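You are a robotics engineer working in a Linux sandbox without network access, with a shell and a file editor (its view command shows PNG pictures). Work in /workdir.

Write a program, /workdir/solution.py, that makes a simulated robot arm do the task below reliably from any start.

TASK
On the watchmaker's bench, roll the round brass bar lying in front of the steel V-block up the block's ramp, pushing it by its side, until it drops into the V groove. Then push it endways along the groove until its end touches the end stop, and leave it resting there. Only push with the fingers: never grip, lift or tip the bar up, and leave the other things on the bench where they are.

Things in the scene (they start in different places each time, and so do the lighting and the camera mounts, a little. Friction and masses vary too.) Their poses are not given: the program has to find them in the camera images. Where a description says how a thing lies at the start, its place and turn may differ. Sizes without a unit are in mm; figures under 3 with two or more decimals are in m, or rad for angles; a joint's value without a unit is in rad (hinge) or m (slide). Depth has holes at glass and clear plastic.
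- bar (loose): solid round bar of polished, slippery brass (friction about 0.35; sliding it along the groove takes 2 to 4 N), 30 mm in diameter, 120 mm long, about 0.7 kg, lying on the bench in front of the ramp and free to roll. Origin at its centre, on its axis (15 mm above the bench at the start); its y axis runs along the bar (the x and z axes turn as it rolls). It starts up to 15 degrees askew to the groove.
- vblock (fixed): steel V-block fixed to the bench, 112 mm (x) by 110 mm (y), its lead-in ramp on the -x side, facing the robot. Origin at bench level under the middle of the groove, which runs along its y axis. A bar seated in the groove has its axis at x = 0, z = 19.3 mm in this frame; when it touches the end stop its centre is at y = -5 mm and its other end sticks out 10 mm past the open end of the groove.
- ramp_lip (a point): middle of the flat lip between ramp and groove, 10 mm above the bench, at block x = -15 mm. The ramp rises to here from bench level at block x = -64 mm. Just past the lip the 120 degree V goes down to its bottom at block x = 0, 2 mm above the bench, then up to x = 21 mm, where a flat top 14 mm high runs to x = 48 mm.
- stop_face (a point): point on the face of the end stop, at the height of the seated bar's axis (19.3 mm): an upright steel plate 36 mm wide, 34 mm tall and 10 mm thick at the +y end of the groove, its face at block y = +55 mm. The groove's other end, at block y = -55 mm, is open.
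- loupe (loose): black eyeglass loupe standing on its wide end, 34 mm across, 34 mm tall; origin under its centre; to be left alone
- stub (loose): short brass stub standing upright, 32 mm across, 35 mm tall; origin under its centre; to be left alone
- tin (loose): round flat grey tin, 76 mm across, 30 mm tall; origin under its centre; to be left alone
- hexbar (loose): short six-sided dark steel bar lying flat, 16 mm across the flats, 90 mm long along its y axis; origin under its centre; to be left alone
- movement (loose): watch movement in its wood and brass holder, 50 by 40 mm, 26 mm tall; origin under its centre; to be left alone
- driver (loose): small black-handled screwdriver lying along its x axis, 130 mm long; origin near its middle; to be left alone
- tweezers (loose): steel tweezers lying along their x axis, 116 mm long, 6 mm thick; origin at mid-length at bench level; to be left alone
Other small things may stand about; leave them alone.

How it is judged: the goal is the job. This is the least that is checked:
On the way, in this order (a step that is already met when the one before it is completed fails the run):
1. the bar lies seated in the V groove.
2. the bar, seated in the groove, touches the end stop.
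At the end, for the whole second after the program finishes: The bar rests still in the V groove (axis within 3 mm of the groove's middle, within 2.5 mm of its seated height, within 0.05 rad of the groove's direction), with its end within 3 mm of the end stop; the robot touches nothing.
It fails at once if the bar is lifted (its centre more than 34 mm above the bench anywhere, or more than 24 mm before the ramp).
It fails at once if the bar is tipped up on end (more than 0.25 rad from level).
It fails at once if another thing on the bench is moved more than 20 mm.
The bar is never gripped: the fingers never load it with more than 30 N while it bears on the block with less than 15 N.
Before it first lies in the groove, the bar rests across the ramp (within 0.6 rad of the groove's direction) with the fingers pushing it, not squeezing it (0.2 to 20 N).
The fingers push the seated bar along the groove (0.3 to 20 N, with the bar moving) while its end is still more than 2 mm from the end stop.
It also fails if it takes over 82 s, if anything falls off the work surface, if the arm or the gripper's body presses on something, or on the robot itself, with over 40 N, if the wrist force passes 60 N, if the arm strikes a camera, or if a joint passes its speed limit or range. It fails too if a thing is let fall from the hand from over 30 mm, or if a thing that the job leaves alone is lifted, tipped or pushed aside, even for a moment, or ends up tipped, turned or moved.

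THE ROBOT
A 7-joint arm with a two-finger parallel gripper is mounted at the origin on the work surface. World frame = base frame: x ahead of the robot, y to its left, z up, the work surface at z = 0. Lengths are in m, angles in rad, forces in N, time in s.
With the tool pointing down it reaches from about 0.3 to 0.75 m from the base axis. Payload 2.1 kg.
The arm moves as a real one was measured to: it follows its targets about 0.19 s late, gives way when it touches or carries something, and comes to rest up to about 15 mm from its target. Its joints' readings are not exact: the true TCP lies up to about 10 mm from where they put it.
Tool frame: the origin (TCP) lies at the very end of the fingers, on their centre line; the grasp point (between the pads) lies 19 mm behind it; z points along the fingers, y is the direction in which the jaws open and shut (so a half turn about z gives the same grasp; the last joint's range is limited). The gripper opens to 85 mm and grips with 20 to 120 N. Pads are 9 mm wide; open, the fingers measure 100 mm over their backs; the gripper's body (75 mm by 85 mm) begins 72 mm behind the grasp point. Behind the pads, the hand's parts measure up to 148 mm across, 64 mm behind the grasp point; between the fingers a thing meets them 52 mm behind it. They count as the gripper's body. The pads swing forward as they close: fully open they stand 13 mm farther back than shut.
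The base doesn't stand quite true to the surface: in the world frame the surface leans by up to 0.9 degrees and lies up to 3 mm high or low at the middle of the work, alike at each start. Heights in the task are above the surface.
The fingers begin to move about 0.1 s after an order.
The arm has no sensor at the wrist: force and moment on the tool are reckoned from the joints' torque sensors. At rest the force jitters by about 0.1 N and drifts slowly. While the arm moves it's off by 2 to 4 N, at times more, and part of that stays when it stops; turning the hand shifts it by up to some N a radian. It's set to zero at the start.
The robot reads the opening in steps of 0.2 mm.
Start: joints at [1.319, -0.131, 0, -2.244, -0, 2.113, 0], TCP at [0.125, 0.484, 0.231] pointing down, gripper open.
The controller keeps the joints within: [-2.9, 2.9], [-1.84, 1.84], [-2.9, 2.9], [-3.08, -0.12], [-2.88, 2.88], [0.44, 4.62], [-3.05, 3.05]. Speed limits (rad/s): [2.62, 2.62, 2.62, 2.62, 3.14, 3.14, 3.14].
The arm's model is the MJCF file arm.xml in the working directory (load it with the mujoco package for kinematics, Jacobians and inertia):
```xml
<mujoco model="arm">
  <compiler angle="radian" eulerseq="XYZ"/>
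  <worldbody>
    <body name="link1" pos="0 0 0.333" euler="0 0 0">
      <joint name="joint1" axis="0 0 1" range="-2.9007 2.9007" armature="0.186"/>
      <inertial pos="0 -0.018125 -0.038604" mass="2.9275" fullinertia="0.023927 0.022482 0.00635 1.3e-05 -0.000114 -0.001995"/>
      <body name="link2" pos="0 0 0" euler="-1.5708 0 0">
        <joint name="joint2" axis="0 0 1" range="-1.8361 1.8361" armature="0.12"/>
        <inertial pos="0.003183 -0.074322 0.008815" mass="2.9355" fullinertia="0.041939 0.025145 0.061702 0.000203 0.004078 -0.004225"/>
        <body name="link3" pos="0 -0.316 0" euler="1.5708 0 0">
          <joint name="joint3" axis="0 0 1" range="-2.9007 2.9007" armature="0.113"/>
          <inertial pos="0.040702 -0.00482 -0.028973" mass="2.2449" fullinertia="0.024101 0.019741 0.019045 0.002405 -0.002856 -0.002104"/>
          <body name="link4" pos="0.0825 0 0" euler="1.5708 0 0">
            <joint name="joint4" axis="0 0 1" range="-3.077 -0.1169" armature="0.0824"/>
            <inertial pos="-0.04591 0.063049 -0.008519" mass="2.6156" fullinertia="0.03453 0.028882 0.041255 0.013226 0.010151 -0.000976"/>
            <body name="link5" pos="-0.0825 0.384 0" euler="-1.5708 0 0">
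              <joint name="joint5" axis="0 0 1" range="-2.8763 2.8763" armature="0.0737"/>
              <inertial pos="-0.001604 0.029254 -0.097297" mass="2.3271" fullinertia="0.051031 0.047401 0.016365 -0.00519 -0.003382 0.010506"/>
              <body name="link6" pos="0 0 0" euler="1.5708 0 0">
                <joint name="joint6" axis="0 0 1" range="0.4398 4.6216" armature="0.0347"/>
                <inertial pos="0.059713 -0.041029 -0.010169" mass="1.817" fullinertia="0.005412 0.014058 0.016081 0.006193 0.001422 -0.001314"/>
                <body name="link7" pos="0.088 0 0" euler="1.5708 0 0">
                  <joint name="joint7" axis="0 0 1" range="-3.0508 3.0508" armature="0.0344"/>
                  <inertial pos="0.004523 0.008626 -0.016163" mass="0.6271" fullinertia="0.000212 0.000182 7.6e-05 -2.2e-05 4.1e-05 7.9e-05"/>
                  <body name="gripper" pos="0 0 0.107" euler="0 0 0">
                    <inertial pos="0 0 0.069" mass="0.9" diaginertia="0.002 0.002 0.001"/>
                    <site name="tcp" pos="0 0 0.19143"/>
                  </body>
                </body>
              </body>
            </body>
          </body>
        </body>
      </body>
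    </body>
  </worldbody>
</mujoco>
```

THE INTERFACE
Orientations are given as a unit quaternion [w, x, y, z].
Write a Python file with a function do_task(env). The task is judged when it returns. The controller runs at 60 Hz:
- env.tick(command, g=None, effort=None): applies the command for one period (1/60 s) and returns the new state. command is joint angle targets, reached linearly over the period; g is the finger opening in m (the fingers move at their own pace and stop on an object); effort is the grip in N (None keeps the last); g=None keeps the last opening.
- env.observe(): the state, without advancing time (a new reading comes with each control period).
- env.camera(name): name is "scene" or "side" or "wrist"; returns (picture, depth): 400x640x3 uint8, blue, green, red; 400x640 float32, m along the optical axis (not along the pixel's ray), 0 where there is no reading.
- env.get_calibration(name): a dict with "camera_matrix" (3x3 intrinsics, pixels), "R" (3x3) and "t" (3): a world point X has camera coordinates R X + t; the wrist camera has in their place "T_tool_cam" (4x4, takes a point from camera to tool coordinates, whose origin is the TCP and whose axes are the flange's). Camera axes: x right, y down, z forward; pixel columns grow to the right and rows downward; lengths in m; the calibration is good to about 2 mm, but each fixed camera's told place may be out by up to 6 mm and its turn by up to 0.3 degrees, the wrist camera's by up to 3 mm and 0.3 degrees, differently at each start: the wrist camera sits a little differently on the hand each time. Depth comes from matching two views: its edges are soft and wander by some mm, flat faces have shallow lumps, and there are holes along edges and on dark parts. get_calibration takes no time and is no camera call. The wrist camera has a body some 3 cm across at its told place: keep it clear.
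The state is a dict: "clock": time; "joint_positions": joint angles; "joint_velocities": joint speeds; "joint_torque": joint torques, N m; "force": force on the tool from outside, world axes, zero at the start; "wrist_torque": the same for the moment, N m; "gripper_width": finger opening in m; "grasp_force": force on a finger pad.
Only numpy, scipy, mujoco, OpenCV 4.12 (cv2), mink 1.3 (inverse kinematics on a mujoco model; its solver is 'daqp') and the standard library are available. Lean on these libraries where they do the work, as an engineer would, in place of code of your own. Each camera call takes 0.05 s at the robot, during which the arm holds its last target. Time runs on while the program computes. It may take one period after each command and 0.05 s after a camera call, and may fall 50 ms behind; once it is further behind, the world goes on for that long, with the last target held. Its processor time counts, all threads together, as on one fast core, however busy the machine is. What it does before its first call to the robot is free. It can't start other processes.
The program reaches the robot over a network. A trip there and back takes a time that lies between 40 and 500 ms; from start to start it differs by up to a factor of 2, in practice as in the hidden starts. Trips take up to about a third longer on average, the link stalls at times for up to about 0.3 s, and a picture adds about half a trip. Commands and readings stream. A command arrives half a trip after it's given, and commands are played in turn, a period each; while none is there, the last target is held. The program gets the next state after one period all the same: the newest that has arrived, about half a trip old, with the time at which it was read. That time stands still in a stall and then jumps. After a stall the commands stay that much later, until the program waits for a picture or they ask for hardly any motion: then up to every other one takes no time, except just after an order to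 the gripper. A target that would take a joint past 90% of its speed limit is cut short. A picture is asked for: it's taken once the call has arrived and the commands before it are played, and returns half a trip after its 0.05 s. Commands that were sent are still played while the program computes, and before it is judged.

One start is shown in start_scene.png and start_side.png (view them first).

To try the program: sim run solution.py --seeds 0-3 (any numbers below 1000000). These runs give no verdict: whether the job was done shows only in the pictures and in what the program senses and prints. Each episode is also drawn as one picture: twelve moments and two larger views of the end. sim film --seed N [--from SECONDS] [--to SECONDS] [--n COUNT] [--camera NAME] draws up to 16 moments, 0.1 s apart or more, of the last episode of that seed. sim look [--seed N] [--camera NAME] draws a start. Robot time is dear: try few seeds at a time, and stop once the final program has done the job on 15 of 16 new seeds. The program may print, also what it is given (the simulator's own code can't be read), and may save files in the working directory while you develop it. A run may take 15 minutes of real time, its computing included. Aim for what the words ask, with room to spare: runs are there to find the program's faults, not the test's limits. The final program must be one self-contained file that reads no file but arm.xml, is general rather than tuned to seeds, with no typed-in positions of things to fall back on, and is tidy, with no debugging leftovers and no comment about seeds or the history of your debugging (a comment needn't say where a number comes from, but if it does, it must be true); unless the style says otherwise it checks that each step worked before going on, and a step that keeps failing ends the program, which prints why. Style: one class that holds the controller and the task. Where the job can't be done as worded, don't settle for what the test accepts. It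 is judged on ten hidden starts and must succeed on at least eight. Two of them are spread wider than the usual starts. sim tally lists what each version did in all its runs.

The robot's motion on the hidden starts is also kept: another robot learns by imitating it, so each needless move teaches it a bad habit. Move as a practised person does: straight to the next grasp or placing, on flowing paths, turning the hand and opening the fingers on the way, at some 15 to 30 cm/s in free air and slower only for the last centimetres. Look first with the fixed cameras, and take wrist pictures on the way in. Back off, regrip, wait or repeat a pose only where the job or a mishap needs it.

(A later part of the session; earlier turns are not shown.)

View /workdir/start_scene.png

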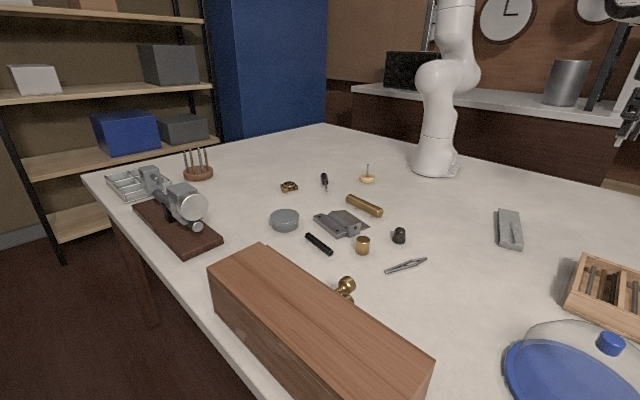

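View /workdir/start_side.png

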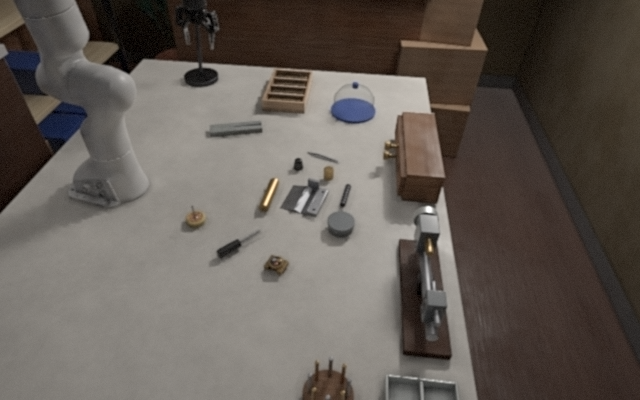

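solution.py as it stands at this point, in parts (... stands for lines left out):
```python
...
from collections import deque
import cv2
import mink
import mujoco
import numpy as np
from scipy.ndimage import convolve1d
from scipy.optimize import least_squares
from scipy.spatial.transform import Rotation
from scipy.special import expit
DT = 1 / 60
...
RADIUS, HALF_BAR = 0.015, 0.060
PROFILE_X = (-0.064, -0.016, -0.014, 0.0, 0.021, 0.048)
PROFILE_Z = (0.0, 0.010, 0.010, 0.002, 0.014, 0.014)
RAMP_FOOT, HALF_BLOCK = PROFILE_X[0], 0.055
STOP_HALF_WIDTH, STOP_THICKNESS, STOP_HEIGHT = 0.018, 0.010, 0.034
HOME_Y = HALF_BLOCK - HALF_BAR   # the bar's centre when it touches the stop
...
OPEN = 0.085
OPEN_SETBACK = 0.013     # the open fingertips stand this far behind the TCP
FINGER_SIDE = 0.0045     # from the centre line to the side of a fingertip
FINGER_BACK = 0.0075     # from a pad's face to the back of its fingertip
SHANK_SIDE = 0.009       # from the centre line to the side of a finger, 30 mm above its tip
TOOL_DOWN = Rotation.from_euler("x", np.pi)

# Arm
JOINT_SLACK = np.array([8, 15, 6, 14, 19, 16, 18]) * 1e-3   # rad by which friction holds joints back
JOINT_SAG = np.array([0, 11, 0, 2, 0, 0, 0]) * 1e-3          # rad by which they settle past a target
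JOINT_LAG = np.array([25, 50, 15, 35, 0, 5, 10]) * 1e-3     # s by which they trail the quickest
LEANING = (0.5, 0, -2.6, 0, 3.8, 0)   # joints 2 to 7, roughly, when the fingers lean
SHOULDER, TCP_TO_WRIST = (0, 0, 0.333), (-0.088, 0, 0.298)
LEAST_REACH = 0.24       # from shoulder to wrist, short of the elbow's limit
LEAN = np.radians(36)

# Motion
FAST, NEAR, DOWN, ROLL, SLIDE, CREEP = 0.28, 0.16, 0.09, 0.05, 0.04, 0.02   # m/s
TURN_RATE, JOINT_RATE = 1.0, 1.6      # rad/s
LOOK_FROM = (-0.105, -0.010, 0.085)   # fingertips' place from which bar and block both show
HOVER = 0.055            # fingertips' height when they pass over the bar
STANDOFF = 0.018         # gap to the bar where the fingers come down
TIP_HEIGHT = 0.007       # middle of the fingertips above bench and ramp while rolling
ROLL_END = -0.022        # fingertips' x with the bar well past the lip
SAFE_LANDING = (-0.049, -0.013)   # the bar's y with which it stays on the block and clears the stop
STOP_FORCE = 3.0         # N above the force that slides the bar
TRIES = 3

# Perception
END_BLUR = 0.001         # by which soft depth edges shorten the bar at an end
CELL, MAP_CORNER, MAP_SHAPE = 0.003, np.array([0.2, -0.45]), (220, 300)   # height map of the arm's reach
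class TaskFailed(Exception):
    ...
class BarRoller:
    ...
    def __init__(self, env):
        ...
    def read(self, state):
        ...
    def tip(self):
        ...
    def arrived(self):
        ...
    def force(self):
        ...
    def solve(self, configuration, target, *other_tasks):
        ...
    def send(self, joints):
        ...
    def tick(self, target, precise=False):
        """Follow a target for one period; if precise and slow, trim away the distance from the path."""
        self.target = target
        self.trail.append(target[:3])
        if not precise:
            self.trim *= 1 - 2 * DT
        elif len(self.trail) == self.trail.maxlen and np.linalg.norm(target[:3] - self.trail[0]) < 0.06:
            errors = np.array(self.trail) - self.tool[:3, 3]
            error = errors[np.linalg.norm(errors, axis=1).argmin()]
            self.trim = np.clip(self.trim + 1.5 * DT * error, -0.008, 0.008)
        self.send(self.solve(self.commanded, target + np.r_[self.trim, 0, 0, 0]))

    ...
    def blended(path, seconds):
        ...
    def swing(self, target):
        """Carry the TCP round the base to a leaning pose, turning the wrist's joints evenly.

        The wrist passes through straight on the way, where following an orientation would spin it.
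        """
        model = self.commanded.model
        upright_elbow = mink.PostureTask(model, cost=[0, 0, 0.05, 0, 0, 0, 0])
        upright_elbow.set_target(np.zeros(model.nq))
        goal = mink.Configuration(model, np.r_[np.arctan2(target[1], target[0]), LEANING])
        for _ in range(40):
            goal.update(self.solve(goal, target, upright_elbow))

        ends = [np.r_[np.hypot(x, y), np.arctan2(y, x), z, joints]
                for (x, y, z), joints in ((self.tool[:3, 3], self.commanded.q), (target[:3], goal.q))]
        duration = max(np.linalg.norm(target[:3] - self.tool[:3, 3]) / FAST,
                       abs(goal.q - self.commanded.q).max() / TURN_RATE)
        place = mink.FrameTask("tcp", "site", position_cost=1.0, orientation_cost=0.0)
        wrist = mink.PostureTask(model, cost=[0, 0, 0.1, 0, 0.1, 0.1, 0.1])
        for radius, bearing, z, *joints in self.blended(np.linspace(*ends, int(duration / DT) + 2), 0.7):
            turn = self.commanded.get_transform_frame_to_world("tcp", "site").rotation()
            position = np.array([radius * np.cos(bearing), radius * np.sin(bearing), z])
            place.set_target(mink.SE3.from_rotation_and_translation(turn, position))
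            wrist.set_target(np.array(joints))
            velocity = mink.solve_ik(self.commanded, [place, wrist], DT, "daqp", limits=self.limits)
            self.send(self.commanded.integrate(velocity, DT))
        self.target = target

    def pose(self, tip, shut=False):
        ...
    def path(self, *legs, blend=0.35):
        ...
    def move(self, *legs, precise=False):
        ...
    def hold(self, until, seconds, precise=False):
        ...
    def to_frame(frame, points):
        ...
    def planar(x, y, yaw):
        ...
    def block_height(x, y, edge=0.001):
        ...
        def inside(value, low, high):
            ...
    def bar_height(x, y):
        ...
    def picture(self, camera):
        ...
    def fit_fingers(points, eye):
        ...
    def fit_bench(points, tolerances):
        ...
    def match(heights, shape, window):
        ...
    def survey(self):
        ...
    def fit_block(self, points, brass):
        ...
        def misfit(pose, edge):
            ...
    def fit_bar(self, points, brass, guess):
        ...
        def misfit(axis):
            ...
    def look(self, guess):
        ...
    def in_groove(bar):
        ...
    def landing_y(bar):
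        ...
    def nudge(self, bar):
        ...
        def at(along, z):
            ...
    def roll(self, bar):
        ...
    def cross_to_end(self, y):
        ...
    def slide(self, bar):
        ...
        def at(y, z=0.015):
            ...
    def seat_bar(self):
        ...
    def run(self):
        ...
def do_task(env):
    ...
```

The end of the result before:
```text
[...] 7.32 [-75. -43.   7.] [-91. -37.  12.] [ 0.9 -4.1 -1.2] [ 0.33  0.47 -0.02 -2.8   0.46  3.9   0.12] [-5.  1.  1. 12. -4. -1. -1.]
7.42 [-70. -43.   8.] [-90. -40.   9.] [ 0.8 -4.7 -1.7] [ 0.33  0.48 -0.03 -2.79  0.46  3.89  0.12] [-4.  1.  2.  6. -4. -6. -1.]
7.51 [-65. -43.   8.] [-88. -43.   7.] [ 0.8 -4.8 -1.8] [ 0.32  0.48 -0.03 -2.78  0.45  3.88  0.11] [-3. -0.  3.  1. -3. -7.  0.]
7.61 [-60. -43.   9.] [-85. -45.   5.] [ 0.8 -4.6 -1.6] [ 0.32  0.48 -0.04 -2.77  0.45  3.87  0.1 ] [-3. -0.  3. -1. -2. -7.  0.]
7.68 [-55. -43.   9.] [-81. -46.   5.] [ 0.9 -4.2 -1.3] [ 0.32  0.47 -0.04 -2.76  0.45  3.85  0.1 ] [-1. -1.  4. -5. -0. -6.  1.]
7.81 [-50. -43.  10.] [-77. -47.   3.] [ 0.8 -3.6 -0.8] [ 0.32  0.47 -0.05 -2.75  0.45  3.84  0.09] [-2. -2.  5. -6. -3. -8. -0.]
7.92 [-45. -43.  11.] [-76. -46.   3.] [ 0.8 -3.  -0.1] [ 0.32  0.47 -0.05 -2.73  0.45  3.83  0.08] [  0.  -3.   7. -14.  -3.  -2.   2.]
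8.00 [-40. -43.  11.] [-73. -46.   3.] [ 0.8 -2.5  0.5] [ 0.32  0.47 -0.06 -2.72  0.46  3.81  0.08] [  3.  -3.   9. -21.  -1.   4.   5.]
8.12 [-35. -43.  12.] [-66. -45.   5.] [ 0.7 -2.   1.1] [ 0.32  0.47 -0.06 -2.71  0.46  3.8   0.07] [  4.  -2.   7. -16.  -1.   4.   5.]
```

```bash
cd /workdir; python - <<'E'
s=open('solution.py').read()
s=s.replace("TURN_RATE, JOINT_RATE = 1.0, 1.6      # rad/s","TURN_RATE = 0.5          # rad/s, of the hand near the bench\nSWING_RATE, JOINT_RATE = 1.0, 1.5   # rad/s, of the joints: on the way in, and at most")
s=s.replace("abs(goal.q - self.commanded.q).max() / TURN_RATE","abs(goal.q - self.commanded.q).max() / SWING_RATE")
s=s.replace("self.trim + 1.5 * DT * error","self.trim + TRIM_GAIN * DT * error").replace("LEANING = (","TRIM_GAIN = 1.1          # 1/s, low because of the link's delay\nLEANING = (")
s=s.replace("(-0.049, -0.013)","(-0.051, -0.013)")
open('solution.py','w').write(s)
E
cat solution.py; python mc.py 1 > a.txt & python mc.py 1.4 > b.txt; wait; cat a.txt b.txt | awk '{print}' | sed 's/q3.*q5/q5/' | awk '$NF>0.5 || 1' | cut -c1-130 | sort -t'r' -k4 | awk '{if ($NF>0.4) print}'
```

```text
"""Roll a brass bar up a V-block's ramp into the groove, then slide it to the end stop.

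The fixed cameras find bar and block roughly; the wrist camera then measures both relative to
the fingers. The open fingers roll the bar, their wide stance squaring it on the ramp. They lean
so that their tips push below its axis: upright fingers hold the brass harder than the ramp does,
and it would skid instead of turning. The back of the shut fingers then slides it to the stop.

Lengths are in m. Positions are in the block's frame (x up the ramp, y along the groove, z above
the bench) unless they are said to be in the world's or the tool's.
"""
from collections import deque

import cv2
import mink
import mujoco
import numpy as np
from scipy.ndimage import convolve1d
from scipy.optimize import least_squares
from scipy.spatial.transform import Rotation
from scipy.special import expit

DT = 1 / 60

# Bar and block
RADIUS, HALF_BAR = 0.015, 0.060
PROFILE_X = (-0.064, -0.016, -0.014, 0.0, 0.021, 0.048)
PROFILE_Z = (0.0, 0.010, 0.010, 0.002, 0.014, 0.014)
RAMP_FOOT, HALF_BLOCK = PROFILE_X[0], 0.055
STOP_HALF_WIDTH, STOP_THICKNESS, STOP_HEIGHT = 0.018, 0.010, 0.034
HOME_Y = HALF_BLOCK - HALF_BAR   # the bar's centre when it touches the stop

# Hand
OPEN = 0.085
OPEN_SETBACK = 0.013     # the open fingertips stand this far behind the TCP
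FINGER_SIDE = 0.0045     # from the centre line to the side of a fingertip
FINGER_BACK = 0.0075     # from a pad's face to the back of its fingertip
SHANK_SIDE = 0.009       # from the centre line to the side of a finger, 30 mm above its tip
TOOL_DOWN = Rotation.from_euler("x", np.pi)

# Arm
JOINT_SLACK = np.array([8, 15, 6, 14, 19, 16, 18]) * 1e-3   # rad by which friction holds joints back
JOINT_SAG = np.array([0, 11, 0, 2, 0, 0, 0]) * 1e-3          # rad by which they settle past a target
JOINT_LAG = np.array([25, 50, 15, 35, 0, 5, 10]) * 1e-3     # s by which they trail the quickest
TRIM_GAIN = 1.1          # 1/s, low because of the link's delay
LEANING = (0.5, 0, -2.6, 0, 3.8, 0)   # joints 2 to 7, roughly, when the fingers lean
SHOULDER, TCP_TO_WRIST = (0, 0, 0.333), (-0.088, 0, 0.298)
LEAST_REACH = 0.24       # from shoulder to wrist, short of the elbow's limit
LEAN = np.radians(36)

# Motion
FAST, NEAR, DOWN, ROLL, SLIDE, CREEP = 0.28, 0.16, 0.09, 0.05, 0.04, 0.02   # m/s
TURN_RATE = 0.5          # rad/s, of the hand near the bench
SWING_RATE, JOINT_RATE = 1.0, 1.5   # rad/s, of the joints: on the way in, and at most
LOOK_FROM = (-0.105, -0.010, 0.085)   # fingertips' place from which bar and block both show
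HOVER = 0.055            # fingertips' height when they pass over the bar
STANDOFF = 0.018         # gap to the bar where the fingers come down
TIP_HEIGHT = 0.007       # middle of the fingertips above bench and ramp while rolling
ROLL_END = -0.022        # fingertips' x with the bar well past the lip
SAFE_LANDING = (-0.051, -0.013)   # the bar's y with which it stays on the block and clears the stop
STOP_FORCE = 3.0         # N above the force that slides the bar
TRIES = 3

# Perception
END_BLUR = 0.001         # by which soft depth edges shorten the bar at an end
CELL, MAP_CORNER, MAP_SHAPE = 0.003, np.array([0.2, -0.45]), (220, 300)   # height map of the arm's reach


class TaskFailed(Exception):
    """A step could not be done."""


class BarRoller:
    """The arm's controller and the task."""

    def __init__(self, env):
        self.env = env
        model = mujoco.MjModel.from_xml_path("arm.xml")
        self.commanded = mink.Configuration(model)
        self.measured = mink.Configuration(model)
        self.tcp_task = mink.FrameTask("tcp", "site", position_cost=1.0, orientation_cost=0.5)
        self.limits = [mink.ConfigurationLimit(model, min_distance_from_limits=0.05)]

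        self.read(env.observe())
        self.commanded.update(self.state["joint_positions"])
        self.target = None                                         # world position, turn from down
        self.trail = deque(maxlen=54)                              # targets the arm may still trail
        self.lead = np.zeros(model.nq)                             # takes up the joints' slack
        self.trim = np.zeros(3)                                    # takes up what error is left
        self.opening = OPEN
        self.mount_error = None                                    # of the wrist camera, tool frame
        self.block = np.eye(4)                                     # block frame to world

    # ------------------------------------------------------------------ control

    def read(self, state):
        self.state = state
        self.measured.update(state["joint_positions"])
        self.tool = self.measured.get_transform_frame_to_world("tcp", "site").as_matrix()

    def tip(self):
        """Where the fingertips are, when open or shut."""
        setback = OPEN_SETBACK if self.opening else 0.0
        return self.to_frame(self.block, self.tool[:3, 3] - setback * self.tool[:3, 2])

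    def arrived(self):
        """Whether the arm has all but come to rest near its target."""
        jacobian = self.measured.get_frame_jacobian("tcp", "site")
        speed = np.linalg.norm(jacobian[:3] @ self.state["joint_velocities"])
        return speed < 0.015 and abs(self.tool[:3, 3] - self.target[:3]).max() < 0.02

    def force(self):
        return self.state["force"] @ self.block[:3, :3]

    def solve(self, configuration, target, *other_tasks):
        """One step of inverse kinematics towards a target, moving the joints as little as it can."""
        turn = (Rotation.from_rotvec(target[3:]) * TOOL_DOWN).as_matrix()
        self.tcp_task.set_target(
            mink.SE3.from_rotation_and_translation(mink.SO3.from_matrix(turn), target[:3]))
        velocity = mink.solve_ik(configuration, [self.tcp_task, *other_tasks], DT, "daqp",
                                 damping=1e-3, limits=self.limits)
        return configuration.integrate(velocity, DT)

    def send(self, joints):
        """Command the joints, in one period unless that would turn one faster than JOINT_RATE.

        Each joint is led by its lag, and by its slack in the direction in which it last moved.
        """
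        periods = int(abs(joints - self.commanded.q).max() / (JOINT_RATE * DT)) + 1
        step = (joints - self.commanded.q) / periods
        for _ in range(periods):
            self.commanded.update(self.commanded.q + step)
            self.lead = np.clip(self.lead + np.clip(6 * step, -0.4 * DT, 0.4 * DT), -JOINT_SLACK, JOINT_SLACK)
            command = self.commanded.q + self.lead + JOINT_LAG * step / DT - JOINT_SAG
            self.read(self.env.tick(command, self.opening, 20.0))

    def tick(self, target, precise=False):
        """Follow a target for one period; if precise and slow, trim away the distance from the path."""
        self.target = target
        self.trail.append(target[:3])
        if not precise:
            self.trim *= 1 - 2 * DT
        elif len(self.trail) == self.trail.maxlen and np.linalg.norm(target[:3] - self.trail[0]) < 0.06:
            errors = np.array(self.trail) - self.tool[:3, 3]
            error = errors[np.linalg.norm(errors, axis=1).argmin()]
            self.trim = np.clip(self.trim + TRIM_GAIN * DT * error, -0.008, 0.008)
        self.send(self.solve(self.commanded, target + np.r_[self.trim, 0, 0, 0]))

    @staticmethod
    def blended(path, seconds):
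        """A path with its corners and changes of speed rounded off."""
        half = int(seconds / DT / 2)
        window = np.hanning(2 * half + 3)[1:-1]
        padded = np.pad(path, ((half, half), (0, 0)), mode="edge")
        return convolve1d(padded, window / window.sum(), axis=0, mode="nearest")

    def swing(self, target):
        """Carry the TCP round the base to a leaning pose, turning the wrist's joints evenly.

        The wrist passes through straight on the way, where following an orientation would spin it.
        """
        model = self.commanded.model
        upright_elbow = mink.PostureTask(model, cost=[0, 0, 0.05, 0, 0, 0, 0])
        upright_elbow.set_target(np.zeros(model.nq))
        goal = mink.Configuration(model, np.r_[np.arctan2(target[1], target[0]), LEANING])
        for _ in range(40):
            goal.update(self.solve(goal, target, upright_elbow))

        ends = [np.r_[np.hypot(x, y), np.arctan2(y, x), z, joints]
                for (x, y, z), joints in ((self.tool[:3, 3], self.commanded.q), (target[:3], goal.q))]
        duration = max(np.linalg.norm(target[:3] - self.tool[:3, 3]) / FAST,
                       abs(goal.q - self.commanded.q).max() / SWING_RATE)
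        place = mink.FrameTask("tcp", "site", position_cost=1.0, orientation_cost=0.0)
        wrist = mink.PostureTask(model, cost=[0, 0, 0.1, 0, 0.1, 0.1, 0.1])
        for radius, bearing, z, *joints in self.blended(np.linspace(*ends, int(duration / DT) + 2), 0.7):
            turn = self.commanded.get_transform_frame_to_world("tcp", "site").rotation()
            position = np.array([radius * np.cos(bearing), radius * np.sin(bearing), z])
            place.set_target(mink.SE3.from_rotation_and_translation(turn, position))
            wrist.set_target(np.array(joints))
            velocity = mink.solve_ik(self.commanded, [place, wrist], DT, "daqp", limits=self.limits)
            self.send(self.commanded.integrate(velocity, DT))
        self.target = target

    def pose(self, tip, shut=False):
        """Target with the fingertips at `tip`, square to the block, leaning as far as the elbow allows."""
        tip = self.block[:3, :3] @ tip + self.block[:3, 3]
        leans = Rotation.from_euler("y", np.linspace(-LEAN, 0, 37)[:, None])
        turns = Rotation.from_matrix(self.block[:3, :3]) * leans
        tcps = tip + turns.apply((0, 0, 0 if shut else -OPEN_SETBACK))
        reach = np.linalg.norm(tcps + turns.apply(TCP_TO_WRIST) - SHOULDER, axis=1)
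        best = np.minimum(reach, LEAST_REACH).argmax()
        return np.r_[tcps[best], turns[best].as_rotvec()]

    def path(self, *legs, blend=0.35):
        """Targets that flow through legs of (target, speed), one for each period."""
        path = [self.target]
        for goal, speed in legs:
            step = goal - path[-1]
            duration = max(np.linalg.norm(step[:3]) / speed, np.linalg.norm(step[3:]) / TURN_RATE)
            path.extend(np.linspace(path[-1], goal, round(duration / DT) + 1)[1:])
        return self.blended(path, blend)

    def move(self, *legs, precise=False):
        self.trail.clear()
        for target in self.path(*legs):
            self.tick(target, precise)

    def hold(self, until, seconds, precise=False):
        """Hold the target while the lagging arm catches up; returns whether `until` came true."""
        for _ in range(int(seconds / DT)):
            self.tick(self.target, precise)
            if until():
                return True
        return False

    # ------------------------------------------------------------------ perception

    @staticmethod
    def to_frame(frame, points):
        return (points - frame[:3, 3]) @ frame[:3, :3]

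    @staticmethod
    def planar(x, y, yaw):
        frame = np.eye(4)
        frame[:3, :3] = Rotation.from_euler("z", yaw).as_matrix()
        frame[:2, 3] = x, y
        return frame

    @staticmethod
    def block_height(x, y, edge=0.001):
        """Height of the block's top, its steps softened as the depth camera's are."""
        def inside(value, low, high):
            return expit((value - low) / edge) * expit((high - value) / edge)

        body = np.interp(x, PROFILE_X, PROFILE_Z) * inside(x, -1.0, PROFILE_X[-1])
        stop = STOP_HEIGHT * inside(x, -STOP_HALF_WIDTH, STOP_HALF_WIDTH)
        return (body * inside(y, -HALF_BLOCK, HALF_BLOCK)
                + stop * inside(y, HALF_BLOCK, HALF_BLOCK + STOP_THICKNESS))

    @staticmethod
    def bar_height(x, y):
        top = RADIUS + np.sqrt(np.maximum(RADIUS ** 2 - x ** 2, 0))
        return top * (abs(x) < RADIUS) * (abs(y) < HALF_BAR)

    def picture(self, camera):
        """Take a picture; returns its world points and which of them are brass-coloured."""
        image, depth = self.env.camera(camera)
        self.read(self.env.observe())
        calibration = self.env.get_calibration(camera)
        rows, columns = np.nonzero(depth > 0)
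        rays = np.c_[columns, rows, np.ones(len(rows))] @ np.linalg.inv(calibration["camera_matrix"]).T
        points = rays * depth[rows, columns, None]
        if camera == "wrist":
            mount = calibration["T_tool_cam"]
            points = points @ mount[:3, :3].T + mount[:3, 3]
            if self.mount_error is None:
                self.mount_error = self.fit_fingers(points, mount[:3, 3])
            points = (points - self.mount_error) @ self.tool[:3, :3].T + self.tool[:3, 3]
        else:
            points = (points - calibration["t"]) @ calibration["R"]
        brass = cv2.inRange(cv2.cvtColor(image, cv2.COLOR_BGR2HSV), (9, 70, 25), (35, 255, 255))
        return points, brass[rows, columns] > 0

    @staticmethod
    def fit_fingers(points, eye):
        """How far the wrist camera, at `eye`, misplaces the open fingers among its tool-frame points.

        Their near sides give x and their pads give y; the line of sight past their tips gives z.
        """
        x, y, z = points.T
        fingers = (abs(x) < 0.025) & (abs(abs(y) - OPEN / 2) < 0.03) & (z > -0.075) & (z < 0.012)
        shanks = fingers & (z > -0.05) & (z < -0.03)
        left, right = shanks & (y > 0), shanks & (y < 0)
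        if min(left.sum(), right.sum()) < 50:
            raise TaskFailed("the wrist camera does not show the open fingers")
        dx = np.percentile(x[shanks], 30) + SHANK_SIDE
        dy = (np.percentile(y[left], 15) + np.percentile(y[right], 85)) / 2
        slopes = (x - eye[0]) / (z - eye[2])
        slope = np.mean([np.percentile(slopes[fingers & side], 1) for side in (y > 0, y < 0)])
        dz = eye[2] + (dx - FINGER_SIDE - eye[0]) / slope + OPEN_SETBACK
        return np.array([dx, dy, dz])

    @staticmethod
    def fit_bench(points, tolerances):
        """The bench's frame, close to the frame that the points are given in."""
        points = points[abs(points[:, 2]) < 0.05][::7]
        if len(points) < 300:
            raise TaskFailed("the bench is not in view")
        design = np.c_[points[:, :2], np.ones(len(points))]
        plane = np.array([0, 0, np.median(points[:, 2])])
        for tolerance in tolerances:
            flat = abs(points[:, 2] - design @ plane) < tolerance
            plane = np.linalg.lstsq(design[flat], points[flat, 2], rcond=None)[0]
        frame = np.eye(4)
        frame[:3, :3] = Rotation.from_rotvec([plane[1], -plane[0], 0]).as_matrix()
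        frame[2, 3] = plane[2]
        return frame

    @staticmethod
    def match(heights, shape, window):
        """Best (misfit, x, y, yaw) of a shape in the height map; bare bench has misfit 1."""
        gx, gy = np.mgrid[-33:34, -33:34] * CELL
        matches = []
        for yaw in np.radians(np.arange(-60, 61, 5)):
            x, y = gx * np.cos(yaw) + gy * np.sin(yaw), gy * np.cos(yaw) - gx * np.sin(yaw)
            template = cv2.GaussianBlur(shape(x, y).astype(np.float32), (0, 0), 1.0)
            mask = ((x > window[0]) & (x < window[1]) & (abs(y) < window[2])).astype(np.float32)
            misfit = 1 + (cv2.filter2D(heights ** 2, -1, mask)
                          - 2 * cv2.filter2D(heights, -1, mask * template)) / (mask * template ** 2).sum()
            cell = np.unravel_index(misfit.argmin(), misfit.shape)
            matches.append((misfit[cell], *(MAP_CORNER + (np.array(cell) + 0.5) * CELL), yaw))
        return min(matches)

    def survey(self):
        """Place the block roughly with the fixed cameras; returns the bar's rough (x, y, yaw)."""
        sums = np.zeros((3, *MAP_SHAPE), np.float32)
        for camera in ("scene", "side"):
            points, brass = self.picture(camera)
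            cells = np.floor((points[:, :2] - MAP_CORNER) / CELL).astype(int)
            keep = (cells >= 0).all(1) & (cells < MAP_SHAPE).all(1) & (abs(points[:, 2]) < 0.07)
            bench = self.fit_bench(points[keep], (0.012, 0.006, 0.004))
            height = self.to_frame(bench, points[keep])[:, 2]
            index = np.ravel_multi_index(cells[keep].T, MAP_SHAPE)
            for total, weights in zip(sums, (None, height, brass[keep])):
                total += np.bincount(index, weights, total.size).reshape(MAP_SHAPE)
        count, height, brass = (cv2.GaussianBlur(total, (0, 0), 0.8) for total in sums)
        height, brass = height / (count + 1e-3), brass / (count + 1e-3)
        block_misfit, *block = self.match(height, self.block_height, (-0.070, 0.058, 0.069))
        bar_misfit, *bar = self.match(height * brass, self.bar_height, (-0.030, 0.030, 0.080))
        if max(block_misfit, bar_misfit) > 0.8:
            raise TaskFailed("the fixed cameras do not show the block and the bar")
        self.block = self.planar(*block)
        return np.r_[self.to_frame(self.block, np.r_[bar[:2], 0])[:2], bar[2] - block[2]]

    def fit_block(self, points, brass):
        """Refine the block's frame on the points of a wrist picture."""
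        points = points[~brass]
        points = points[np.linalg.norm(self.to_frame(self.block, points), axis=1) < 0.2]
        bench = self.block @ self.fit_bench(self.to_frame(self.block, points), (0.008, 0.003, 0.0015))
        local = self.to_frame(bench, points)
        local = local[(abs(local[:, 0] + 0.01) < 0.07) & (abs(local[:, 1]) < 0.08) & (local[:, 2] < 0.04)]
        local = local[::len(local) // 6000 + 1]
        if len(local) < 1000:
            raise TaskFailed("the block is not in the wrist camera's view")

        def misfit(pose, edge):
            x, y, z = self.to_frame(self.planar(*pose), local).T
            return z - self.block_height(x, y, edge)

        pose = np.zeros(3)
        for edge in (0.003, 0.001):
            fit = least_squares(misfit, pose, args=(edge,), loss="cauchy", f_scale=1.5 * edge,
                                x_scale=(0.01, 0.01, 0.1), ftol=1e-4, max_nfev=25)
            pose = fit.x
        if np.mean(abs(fit.fun) < 0.002) < 0.6:
            raise TaskFailed("what the wrist camera sees does not fit the block")
        self.block = bench @ self.planar(*pose)

    def fit_bar(self, points, brass, guess):
        """The bar's (x, y, yaw) near a guess, or None.

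        Its y comes from its free end, since the stop mirrors the brass at the other.
        """
        points = self.to_frame(self.block, points[brass])
        points = points[(points[:, 2] > 0.012) & (points[:, 2] < 0.048)]
        guessed = self.planar(*guess)
        local = self.to_frame(guessed, points)
        local = local[(abs(local[:, 0]) < 0.04) & (abs(local[:, 1]) < HALF_BAR + 0.025)]
        if len(local) < 1000:
            return None

        def misfit(axis):
            x, _, z = self.to_frame(self.planar(axis[0], 0, axis[1]), local).T
            return np.hypot(x, z - axis[2]) - RADIUS

        start = np.median(local[:, 0]), 0, np.percentile(local[:, 2], 90) - RADIUS
        fit = least_squares(misfit, start, loss="soft_l1", f_scale=0.001, x_scale=(0.01, 0.1, 0.01))
        x, yaw, z = fit.x
        top = local[(abs(fit.fun) < 0.002) & (local[:, 2] > z)]
        if len(top) < 500:
            return None
        shift = self.planar(x, 0, yaw)
        free_end = np.percentile(self.to_frame(shift, top)[:, 1], 0.3) - END_BLUR
        centre = guessed @ shift @ (0, free_end + HALF_BAR, 0, 1)
        return np.array([centre[0], centre[1], guess[2] + yaw])

    def look(self, guess):
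        """Measure the block anew with the wrist camera; returns the bar's (x, y, yaw) or None."""
        self.hold(self.arrived, 1.5)
        points, brass = self.picture("wrist")
        self.fit_block(points, brass)
        return self.fit_bar(points, brass, guess)

    # ------------------------------------------------------------------ task

    @staticmethod
    def in_groove(bar):
        return bar is not None and abs(bar[0]) < 0.008 and abs(bar[2]) < 0.15

    @staticmethod
    def landing_y(bar):
        """Where the bar will lie along the groove: it rolls askew until the ramp squares it."""
        x, y, yaw = bar
        return y + np.tan(yaw) * max(RAMP_FOOT - x, 0)

    def nudge(self, bar):
        """Shift, along its own axis, a bar that would roll into the stop or off the open end."""
        x, y, yaw = bar
        excess = self.landing_y(bar) - np.mean(SAFE_LANDING)

        def at(along, z):
            along *= np.sign(excess)
            return self.pose((x - along * np.sin(yaw), y + along * np.cos(yaw), z), shut=True)

        touch = HALF_BAR + FINGER_BACK
        done = touch - abs(excess)
        self.opening = 0.0
        self.move((at(touch + STANDOFF, HOVER), NEAR), (at(touch + STANDOFF, 0.014), DOWN),
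                  (at(done, 0.014), SLIDE), precise=True)
        self.move((at(done + STANDOFF, 0.014), NEAR), (at(done + STANDOFF, HOVER), NEAR))

    def roll(self, bar):
        """Come down behind the bar and roll it up the ramp and over the lip."""
        x, y, yaw = bar
        reach = RADIUS + FINGER_SIDE
        behind = x - reach - (OPEN / 2 + FINGER_BACK) * abs(np.tan(yaw)) - STANDOFF
        landing = self.landing_y(bar)
        flat = np.linspace((behind, y, TIP_HEIGHT + 0.003), (RAMP_FOOT - reach, landing, TIP_HEIGHT), 5)
        # The bar's load pulls the tips down at the foot, and they spring up again near the lip.
        ramp = [(RAMP_FOOT, landing, TIP_HEIGHT + 0.001),
                (ROLL_END, landing, np.interp(ROLL_END, PROFILE_X, PROFILE_Z) + TIP_HEIGHT - 0.002)]
        self.move((self.pose((behind, y, 0.040)), NEAR), (self.pose(flat[0]), DOWN),
                  *((self.pose(tip), ROLL) for tip in (*flat[1:], *ramp)), precise=True)
        if not self.hold(lambda: self.tip()[0] > ROLL_END - 0.006, 3.0, precise=True):
            raise TaskFailed("the bar is stuck on the ramp")

    def cross_to_end(self, y):
        """Rise from behind the bar to above its free end, shutting the fingers once they are clear."""
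        risen = self.pose((ROLL_END - 0.008, y - 0.015, 0.048))
        over_end = self.pose((0, y - HALF_BAR - FINGER_BACK - STANDOFF, HOVER), shut=True)
        for count, target in enumerate(self.path((risen, NEAR), (over_end, NEAR))):
            if count * DT > 0.4:
                self.opening = 0.0
            self.tick(target)

    def slide(self, bar):
        """Push the seated bar by its end until the stop is felt, and withdraw."""
        def at(y, z=0.015):
            return self.pose((0.002, y, z), shut=True)

        behind = bar[1] - HALF_BAR - FINGER_BACK - STANDOFF
        home = HOME_Y - HALF_BAR - FINGER_BACK
        # The arm gives way under the push, so its target runs on past the fingers' home.
        self.trail.clear()
        pushes, sliding = deque(maxlen=6), None
        for target in self.path((at(behind, 0.040), NEAR), (at(behind), DOWN),
                                (at(home + 0.006), SLIDE), (at(home + 0.032), CREEP)):
            self.tick(target, precise=True)
            pushes.append(-self.force()[1])
            if sliding is None or self.tip()[1] < home - 0.006:
                sliding = np.mean(pushes)
            elif np.mean(pushes) > sliding + STOP_FORCE:
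                break
        self.move((at(home - 0.012), NEAR), (at(home - 0.020, HOVER), NEAR))

    def seat_bar(self):
        """Get the bar into the groove; returns its (x, y, yaw) there."""
        bar = None
        for _ in range(TRIES):
            guess = self.survey() if bar is None else bar
            self.opening = OPEN
            self.swing(self.pose(LOOK_FROM))
            bar = self.look(guess)
            if bar is None:
                continue
            landing = self.landing_y(bar)
            if bar[0] > RAMP_FOOT + 0.010 or abs(bar[2]) > 0.6 or abs(landing) > HALF_BLOCK + 0.030:
                raise TaskFailed("the bar does not lie in front of the ramp")
            if not SAFE_LANDING[0] < landing < SAFE_LANDING[1]:
                self.nudge(bar)
                continue
            self.roll(bar)
            self.cross_to_end(landing)
            bar = self.look((0, landing, 0))
            if self.in_groove(bar):
                return bar
            bar = None
        raise TaskFailed("the bar could not be rolled into the groove")

    def run(self):
        bar = self.seat_bar()
        for _ in range(TRIES):
            self.slide(bar)
            bar = self.look((0, HOME_Y, 0))
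            if not self.in_groove(bar):
                raise TaskFailed("the bar left the groove")
            gap = HOME_Y - bar[1]
            if gap < 0.002 and abs(bar[0]) < 0.002 and abs(bar[2]) < 0.03:
                print(f"Done: the bar rests in the groove, {max(gap, 0) * 1000:.1f} mm from the stop.")
                return
        raise TaskFailed("the bar does not come to lie squarely against the stop")


def do_task(env):
    try:
        BarRoller(env).run()
    except TaskFailed as failure:
        print("Giving up:", failure)
[ 0.68 -0.15  0.41] v 0.8 1.5 q4 -2.54 -1.85 q5 [-2.17 -1.53] q6 [3.73 4.27] lean 35 36 oe 1.6 err 21.7
```

```bash
cd /workdir; python - <<'E'
s=open('solution.py').read()
s=s.replace("def path(self, *legs, blend=0.35):","def path(self, *legs):").replace("self.blended(path, blend)","self.blended(path, 0.35)")
s=s.replace("""            self.lead = np.clip(self.lead + np.clip(6 * step, -0.4 * DT, 0.4 * DT), -JOINT_SLACK, JOINT_SLACK)
""","""            take_up = np.clip(6 * step, -0.4 * DT, 0.4 * DT)
            self.lead = np.clip(self.lead + take_up, -JOINT_SLACK, JOINT_SLACK)
""")
s=s.replace("self.env.tick(command, self.opening, 20.0)","self.env.tick(command, self.opening, GRIP)").replace("OPEN = 0.085\n","OPEN = 0.085\nGRIP = 20.0              # N, the least; the fingers only ever shut on each other\n")
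s=s.replace("    def move(self, *legs, precise=False):\n","    def move(self, *legs, precise=False):\n        \"\"\"Follow legs of (target, speed).\"\"\"\n")
open('solution.py','w').write(s)
E
sim run solution.py --seeds 100-107 | sed 's/peaks (.*)//'
cat > ends.py <<'E'
import cv2,sys,numpy as np,glob,os
ims=[]
for s in sys.argv[1:]:
    a=cv2.imread(max(glob.glob('pics/film_*_%s.png'%s),key=os.path.getmtime))
    ims.append(np.hstack([cv2.resize(a[40:180,50:240],(285,210)),cv2.resize(a[490:630,950:1140],(285,210)),a[720:930,230:600]]))
cv2.imwrite('o.png',np.vstack([np.hstack(ims[i:i+2]) for i in range(0,len(ims),2)]))
E
python ends.py 100 101 102 103 104 105 106 107
```

View /workdir/o.png

```text
seed 100: ran (15.36 s, 0.38 s of it while the program computed)
  : {'wrist_N': 7.05, 'joint_speed': 0.35}
  printed:
    Done: the bar rests in the groove, 0.4 mm from the stop.
seed 101: ran (19.07 s, 0.31 s of it while the program computed)
  : {'wrist_N': 9.6, 'joint_speed': 0.31}
  printed:
    Done: the bar rests in the groove, 0.1 mm from the stop.
seed 102: ran (17.11 s, 0.23 s of it while the program computed)
  : {'wrist_N': 9.43, 'joint_speed': 0.32}
  printed:
    Done: the bar rests in the groove, 0.5 mm from the stop.
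seed 103: ran (16.63 s, 0.38 s of it while the program computed)
  : {'wrist_N': 6.03, 'joint_speed': 0.43}
  printed:
    Done: the bar rests in the groove, 0.5 mm from the stop.
seed 104: ran (16.99 s, 0.4 s of it while the program computed)
  : {'wrist_N': 8.57, 'joint_speed': 0.29}
  printed:
    Done: the bar rests in the groove, 0.4 mm from the stop.
seed 105: ran (17.09 s, 0.47 s of it while the program computed)
  : {'wrist_N': 9.76, 'joint_speed': 0.38}
  printed:
    Done: the bar rests in the groove, 0.6 mm from the stop.
seed 106: ran (16.95 s, 0.46 s of it while the program computed)
  : {'wrist_N': 8.7, 'joint_speed': 0.32}
  printed:
    Done: the bar rests in the groove, 0.8 mm from the stop.
seed 107: ran (18.71 s, 0.38 s of it while the program computed)
  : {'wrist_N': 11.09, 'joint_speed': 0.42}
  printed:
    Done: the bar rests in the groove, 0.8 mm from the stop.
seed 100 drawn, picture: /workdir/pics/film_60_100.png
seed 101 drawn, picture: /workdir/pics/film_60_101.png
seed 102 drawn, picture: /workdir/pics/film_60_102.png
seed 103 drawn, picture: /workdir/pics/film_60_103.png
seed 104 drawn, picture: /workdir/pics/film_60_104.png
seed 105 drawn, picture: /workdir/pics/film_60_105.png
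seed 106 drawn, picture: /workdir/pics/film_60_106.png
seed 107 drawn, picture: /workdir/pics/film_60_107.png
8 run
```

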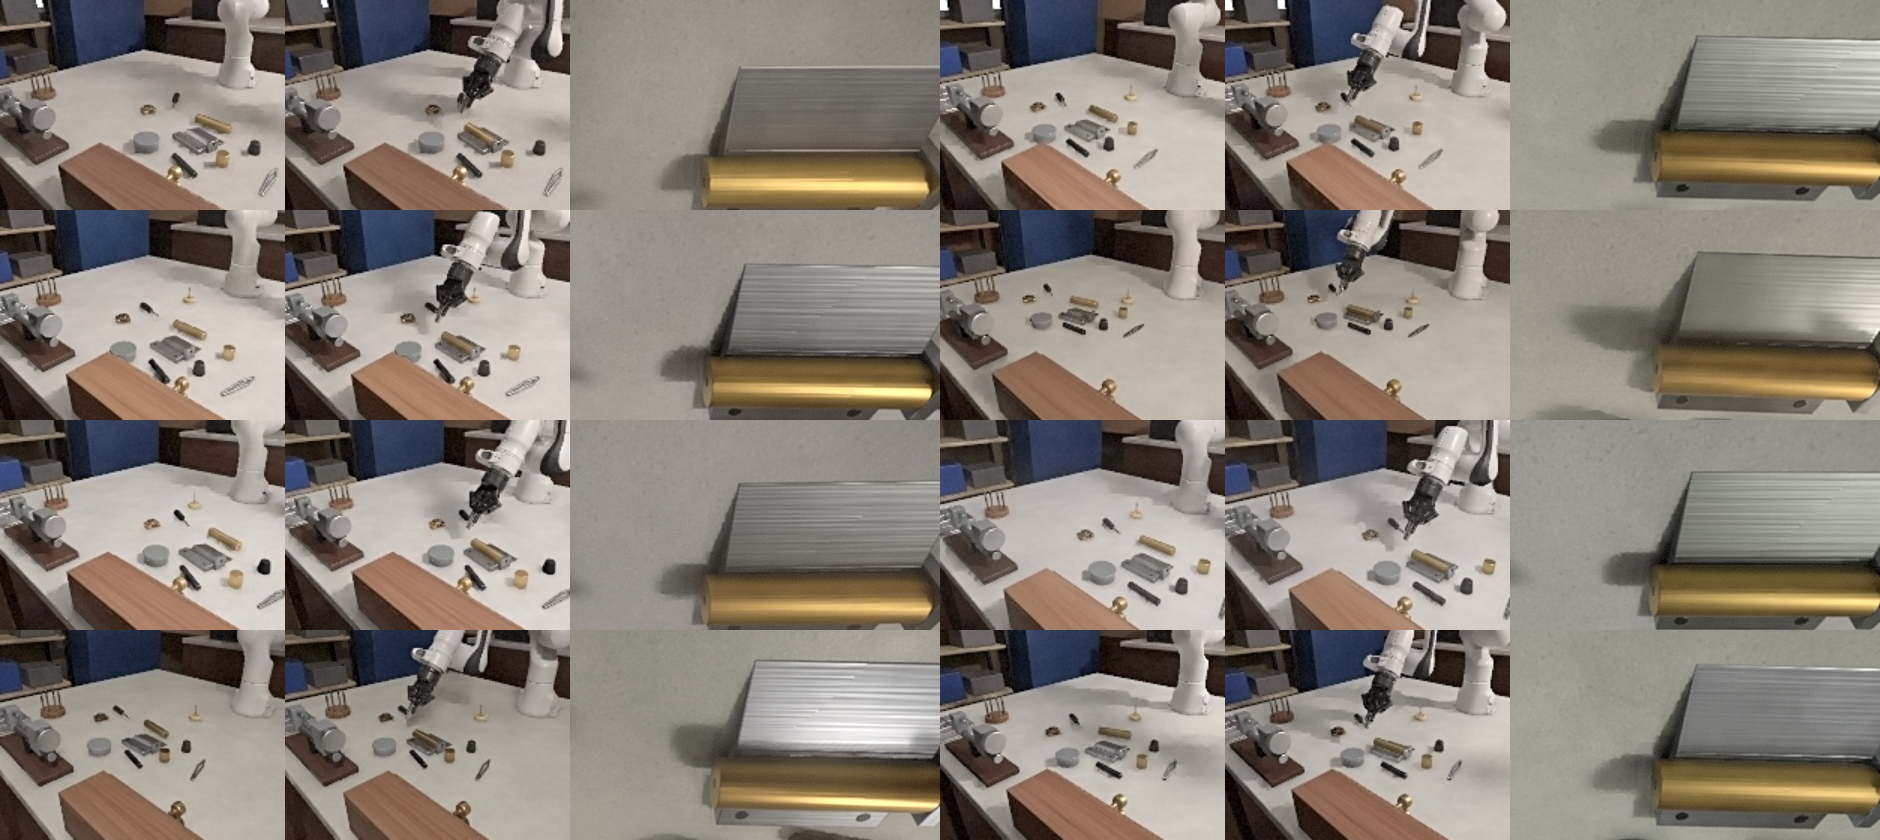

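```bash
cd /workdir; sim film --seed 103 --from 3.5 --to 15.5 --n 16 --camera side; cp $(ls -t pics/part_* | head -1) w.png; sim run solution.py --seeds 108-115 | sed 's/peaks (.*)//' | grep -v drawn; python ends.py 108 109 110 111 112 113 114 115; sim tally | tail -8
```

View /workdir/o.png

View /workdir/w.png

```text
picture: /workdir/pics/part_2_103.png
seed 108: ran (17.22 s, 0.41 s of it while the program computed)
  : {'wrist_N': 9.36, 'joint_speed': 0.33}
  printed:
    Done: the bar rests in the groove, 0.7 mm from the stop.
seed 109: ran (17.25 s, 0.37 s of it while the program computed)
  : {'wrist_N': 10.08, 'joint_speed': 0.31}
  printed:
    Done: the bar rests in the groove, 0.6 mm from the stop.
seed 110: ran (16.42 s, 0.28 s of it while the program computed)
  : {'wrist_N': 10.08, 'joint_speed': 0.32}
  printed:
    Done: the bar rests in the groove, 0.8 mm from the stop.
seed 111: ran (16.95 s, 0.28 s of it while the program computed)
  : {'wrist_N': 11.32, 'joint_speed': 0.51}
  printed:
    Done: the bar rests in the groove, 1.0 mm from the stop.
seed 112: ran (16.64 s, 0.35 s of it while the program computed)
  : {'wrist_N': 7.05, 'joint_speed': 0.26}
  printed:
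    Done: the bar rests in the groove, 0.8 mm from the stop.
seed 113: ran (18.17 s, 0.34 s of it while the program computed)
  : {'wrist_N': 9.52, 'joint_speed': 0.41}
  printed:
    Done: the bar rests in the groove, 1.2 mm from the stop.
seed 114: ran (17.3 s, 0.17 s of it while the program computed)
  : {'wrist_N': 8.82, 'joint_speed': 0.43}
  printed:
    Done: the bar rests in the groove, 0.6 mm from the stop.
seed 115: ran (17.2 s, 0.32 s of it while the program computed)
  : {'wrist_N': 7.92, 'joint_speed': 0.47}
  printed:
    Done: the bar rests in the groove, 0.8 mm from the stop.
8 run
version 11, dev.py: 4 runs, on seeds 0-3; peak wrist force 11 N, highest fall 1 mm, largest shift of a thing to be left alone 0 mm
version 12, drift.py: 2 runs, on seeds 0,9; peak wrist force 5 N, highest fall 1 mm, largest shift of a thing to be left alone 0 mm
version 13, spinD.py: 3 runs, on seeds 2-4; peak wrist force 6 N, highest fall 1 mm, largest shift of a thing to be left alone 0 mm
version 14, spinE.py: 1 runs, on seeds 4; peak wrist force 10 N, highest fall 0 mm, largest shift of a thing to be left alone 0 mm
version 15, dev.py: 10 runs, on seeds 4-11; peak wrist force 11 N, highest fall 1 mm, largest shift of a thing to be left alone 0 mm
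version 16, n1.py: 2 runs, on seeds 5,9; peak wrist force 9 N, highest fall 0 mm, largest shift of a thing to be left alone 0 mm
version 17, n2.py: 1 runs, on seeds 3; peak wrist force 7 N, highest fall 0 mm, largest shift of a thing to be left alone 0 mm
version 18, solution.py as it stands: 16 runs, on seeds 100-115; peak wrist force 11 N, highest fall 1 mm, largest shift of a thing to be left alone 0 mm
```

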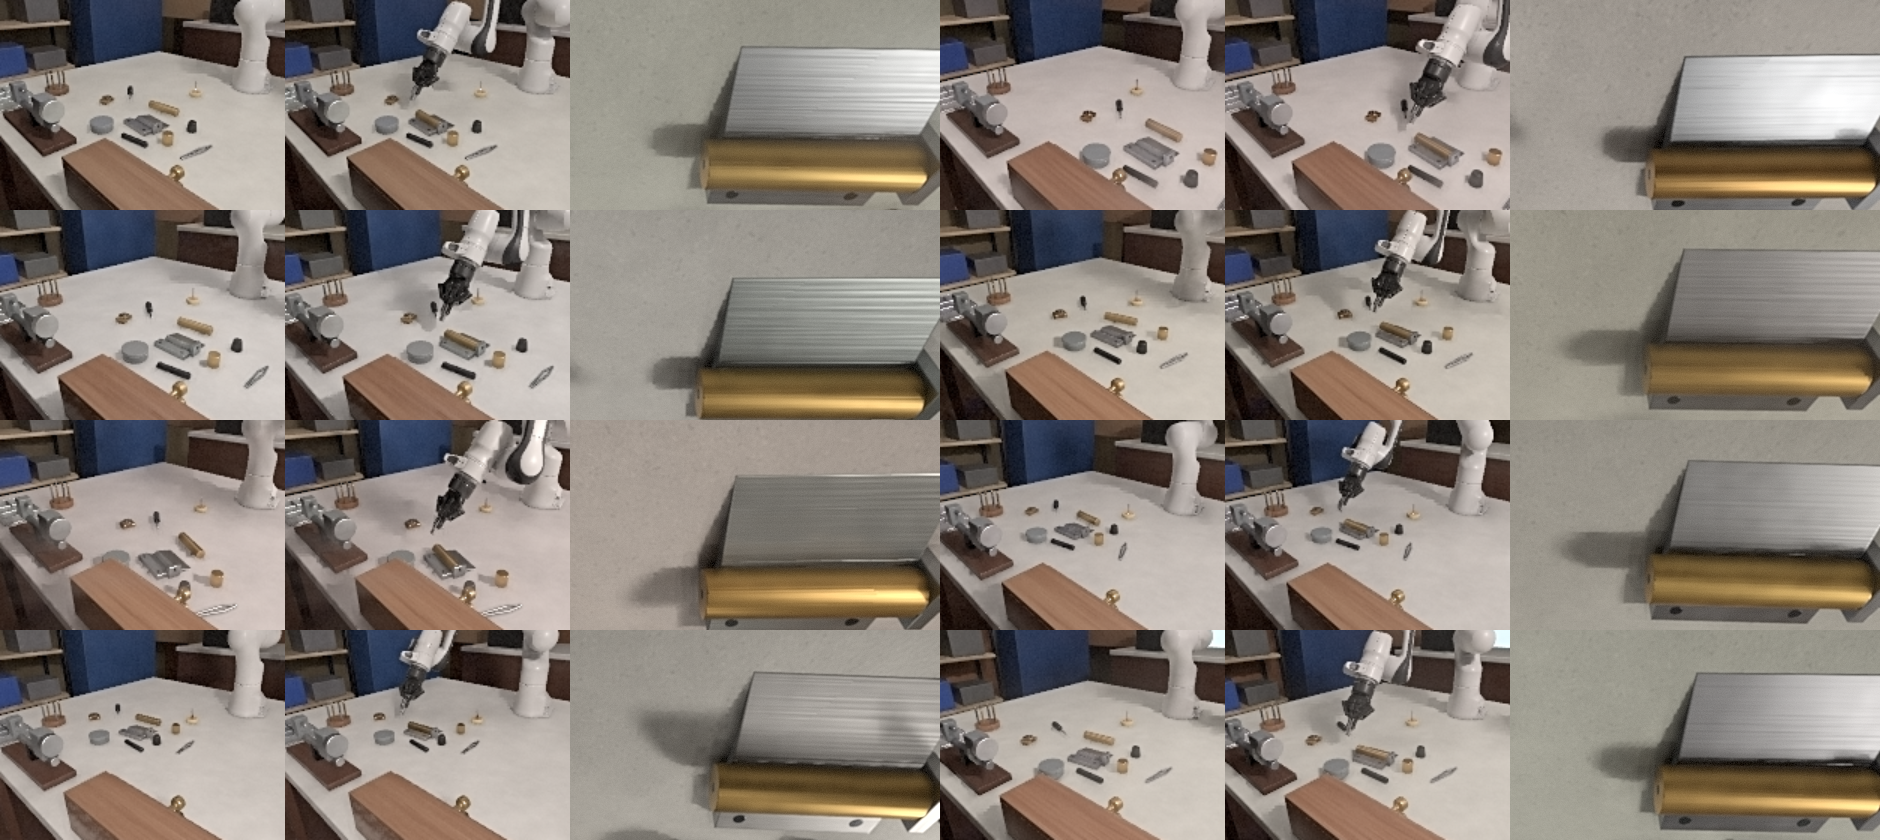

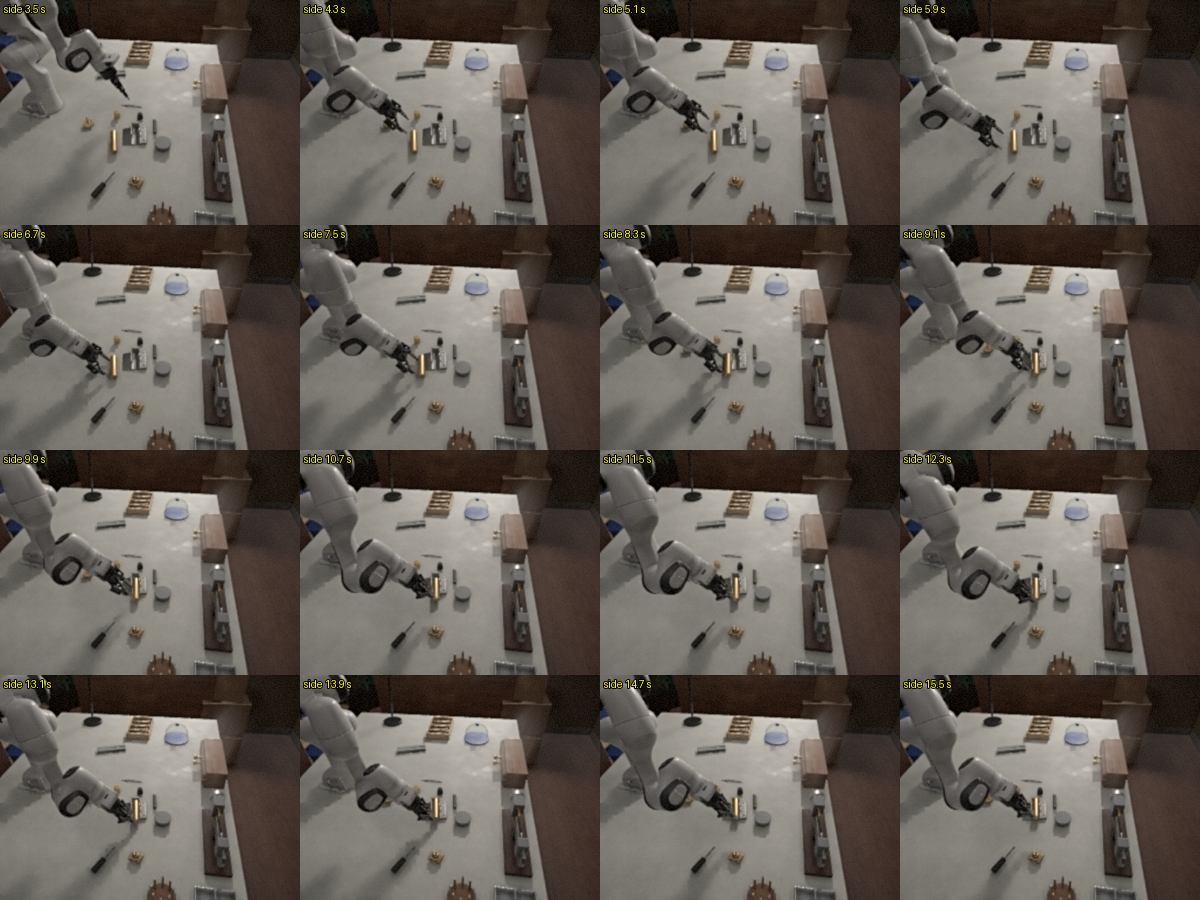

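```bash
cd /workdir; sim tally | cut -c1-200; mkdir -p dev; for f in *.py a.txt b.txt o.png w.png data; do [ $f != solution.py ] && mv $f dev/; done; rm -rf __pycache__; ls; grep -n -i -e seed -e dbg -e "open(" solution.py
```

```text
versions 1-6: 22 runs
version 7, spinC.py: 1 runs, on seeds 2; peak wrist force 15 N, highest fall 0 mm, largest shift of a thing to be left alone 0 mm
version 8, spinC.py: 1 runs, on seeds 2; peak wrist force 10 N, highest fall 0 mm, largest shift of a thing to be left alone 0 mm
version 9, touch.py: 2 runs, on seeds 1,5; peak wrist force 8 N, highest fall 0 mm, largest shift of a thing to be left alone 0 mm
version 10, dev.py: 3 runs, on seeds 0-2; peak wrist force 13 N, highest fall 1 mm, largest shift of a thing to be left alone 0 mm
version 11, dev.py: 4 runs, on seeds 0-3; peak wrist force 11 N, highest fall 1 mm, largest shift of a thing to be left alone 0 mm
version 12, drift.py: 2 runs, on seeds 0,9; peak wrist force 5 N, highest fall 1 mm, largest shift of a thing to be left alone 0 mm
version 13, spinD.py: 3 runs, on seeds 2-4; peak wrist force 6 N, highest fall 1 mm, largest shift of a thing to be left alone 0 mm
version 14, spinE.py: 1 runs, on seeds 4; peak wrist force 10 N, highest fall 0 mm, largest shift of a thing to be left alone 0 mm
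version 15, dev.py: 10 runs, on seeds 4-11; peak wrist force 11 N, highest fall 1 mm, largest shift of a thing to be left alone 0 mm
version 16, n1.py: 2 runs, on seeds 5,9; peak wrist force 9 N, highest fall 0 mm, largest shift of a thing to be left alone 0 mm
version 17, n2.py: 1 runs, on seeds 3; peak wrist force 7 N, highest fall 0 mm, largest shift of a thing to be left alone 0 mm
version 18, solution.py as it stands: 16 runs, on seeds 100-115; peak wrist force 11 N, highest fall 1 mm, largest shift of a thing to be left alone 0 mm
arm.xml
dev
pics
solution.py
start_scene.png
start_side.png
```

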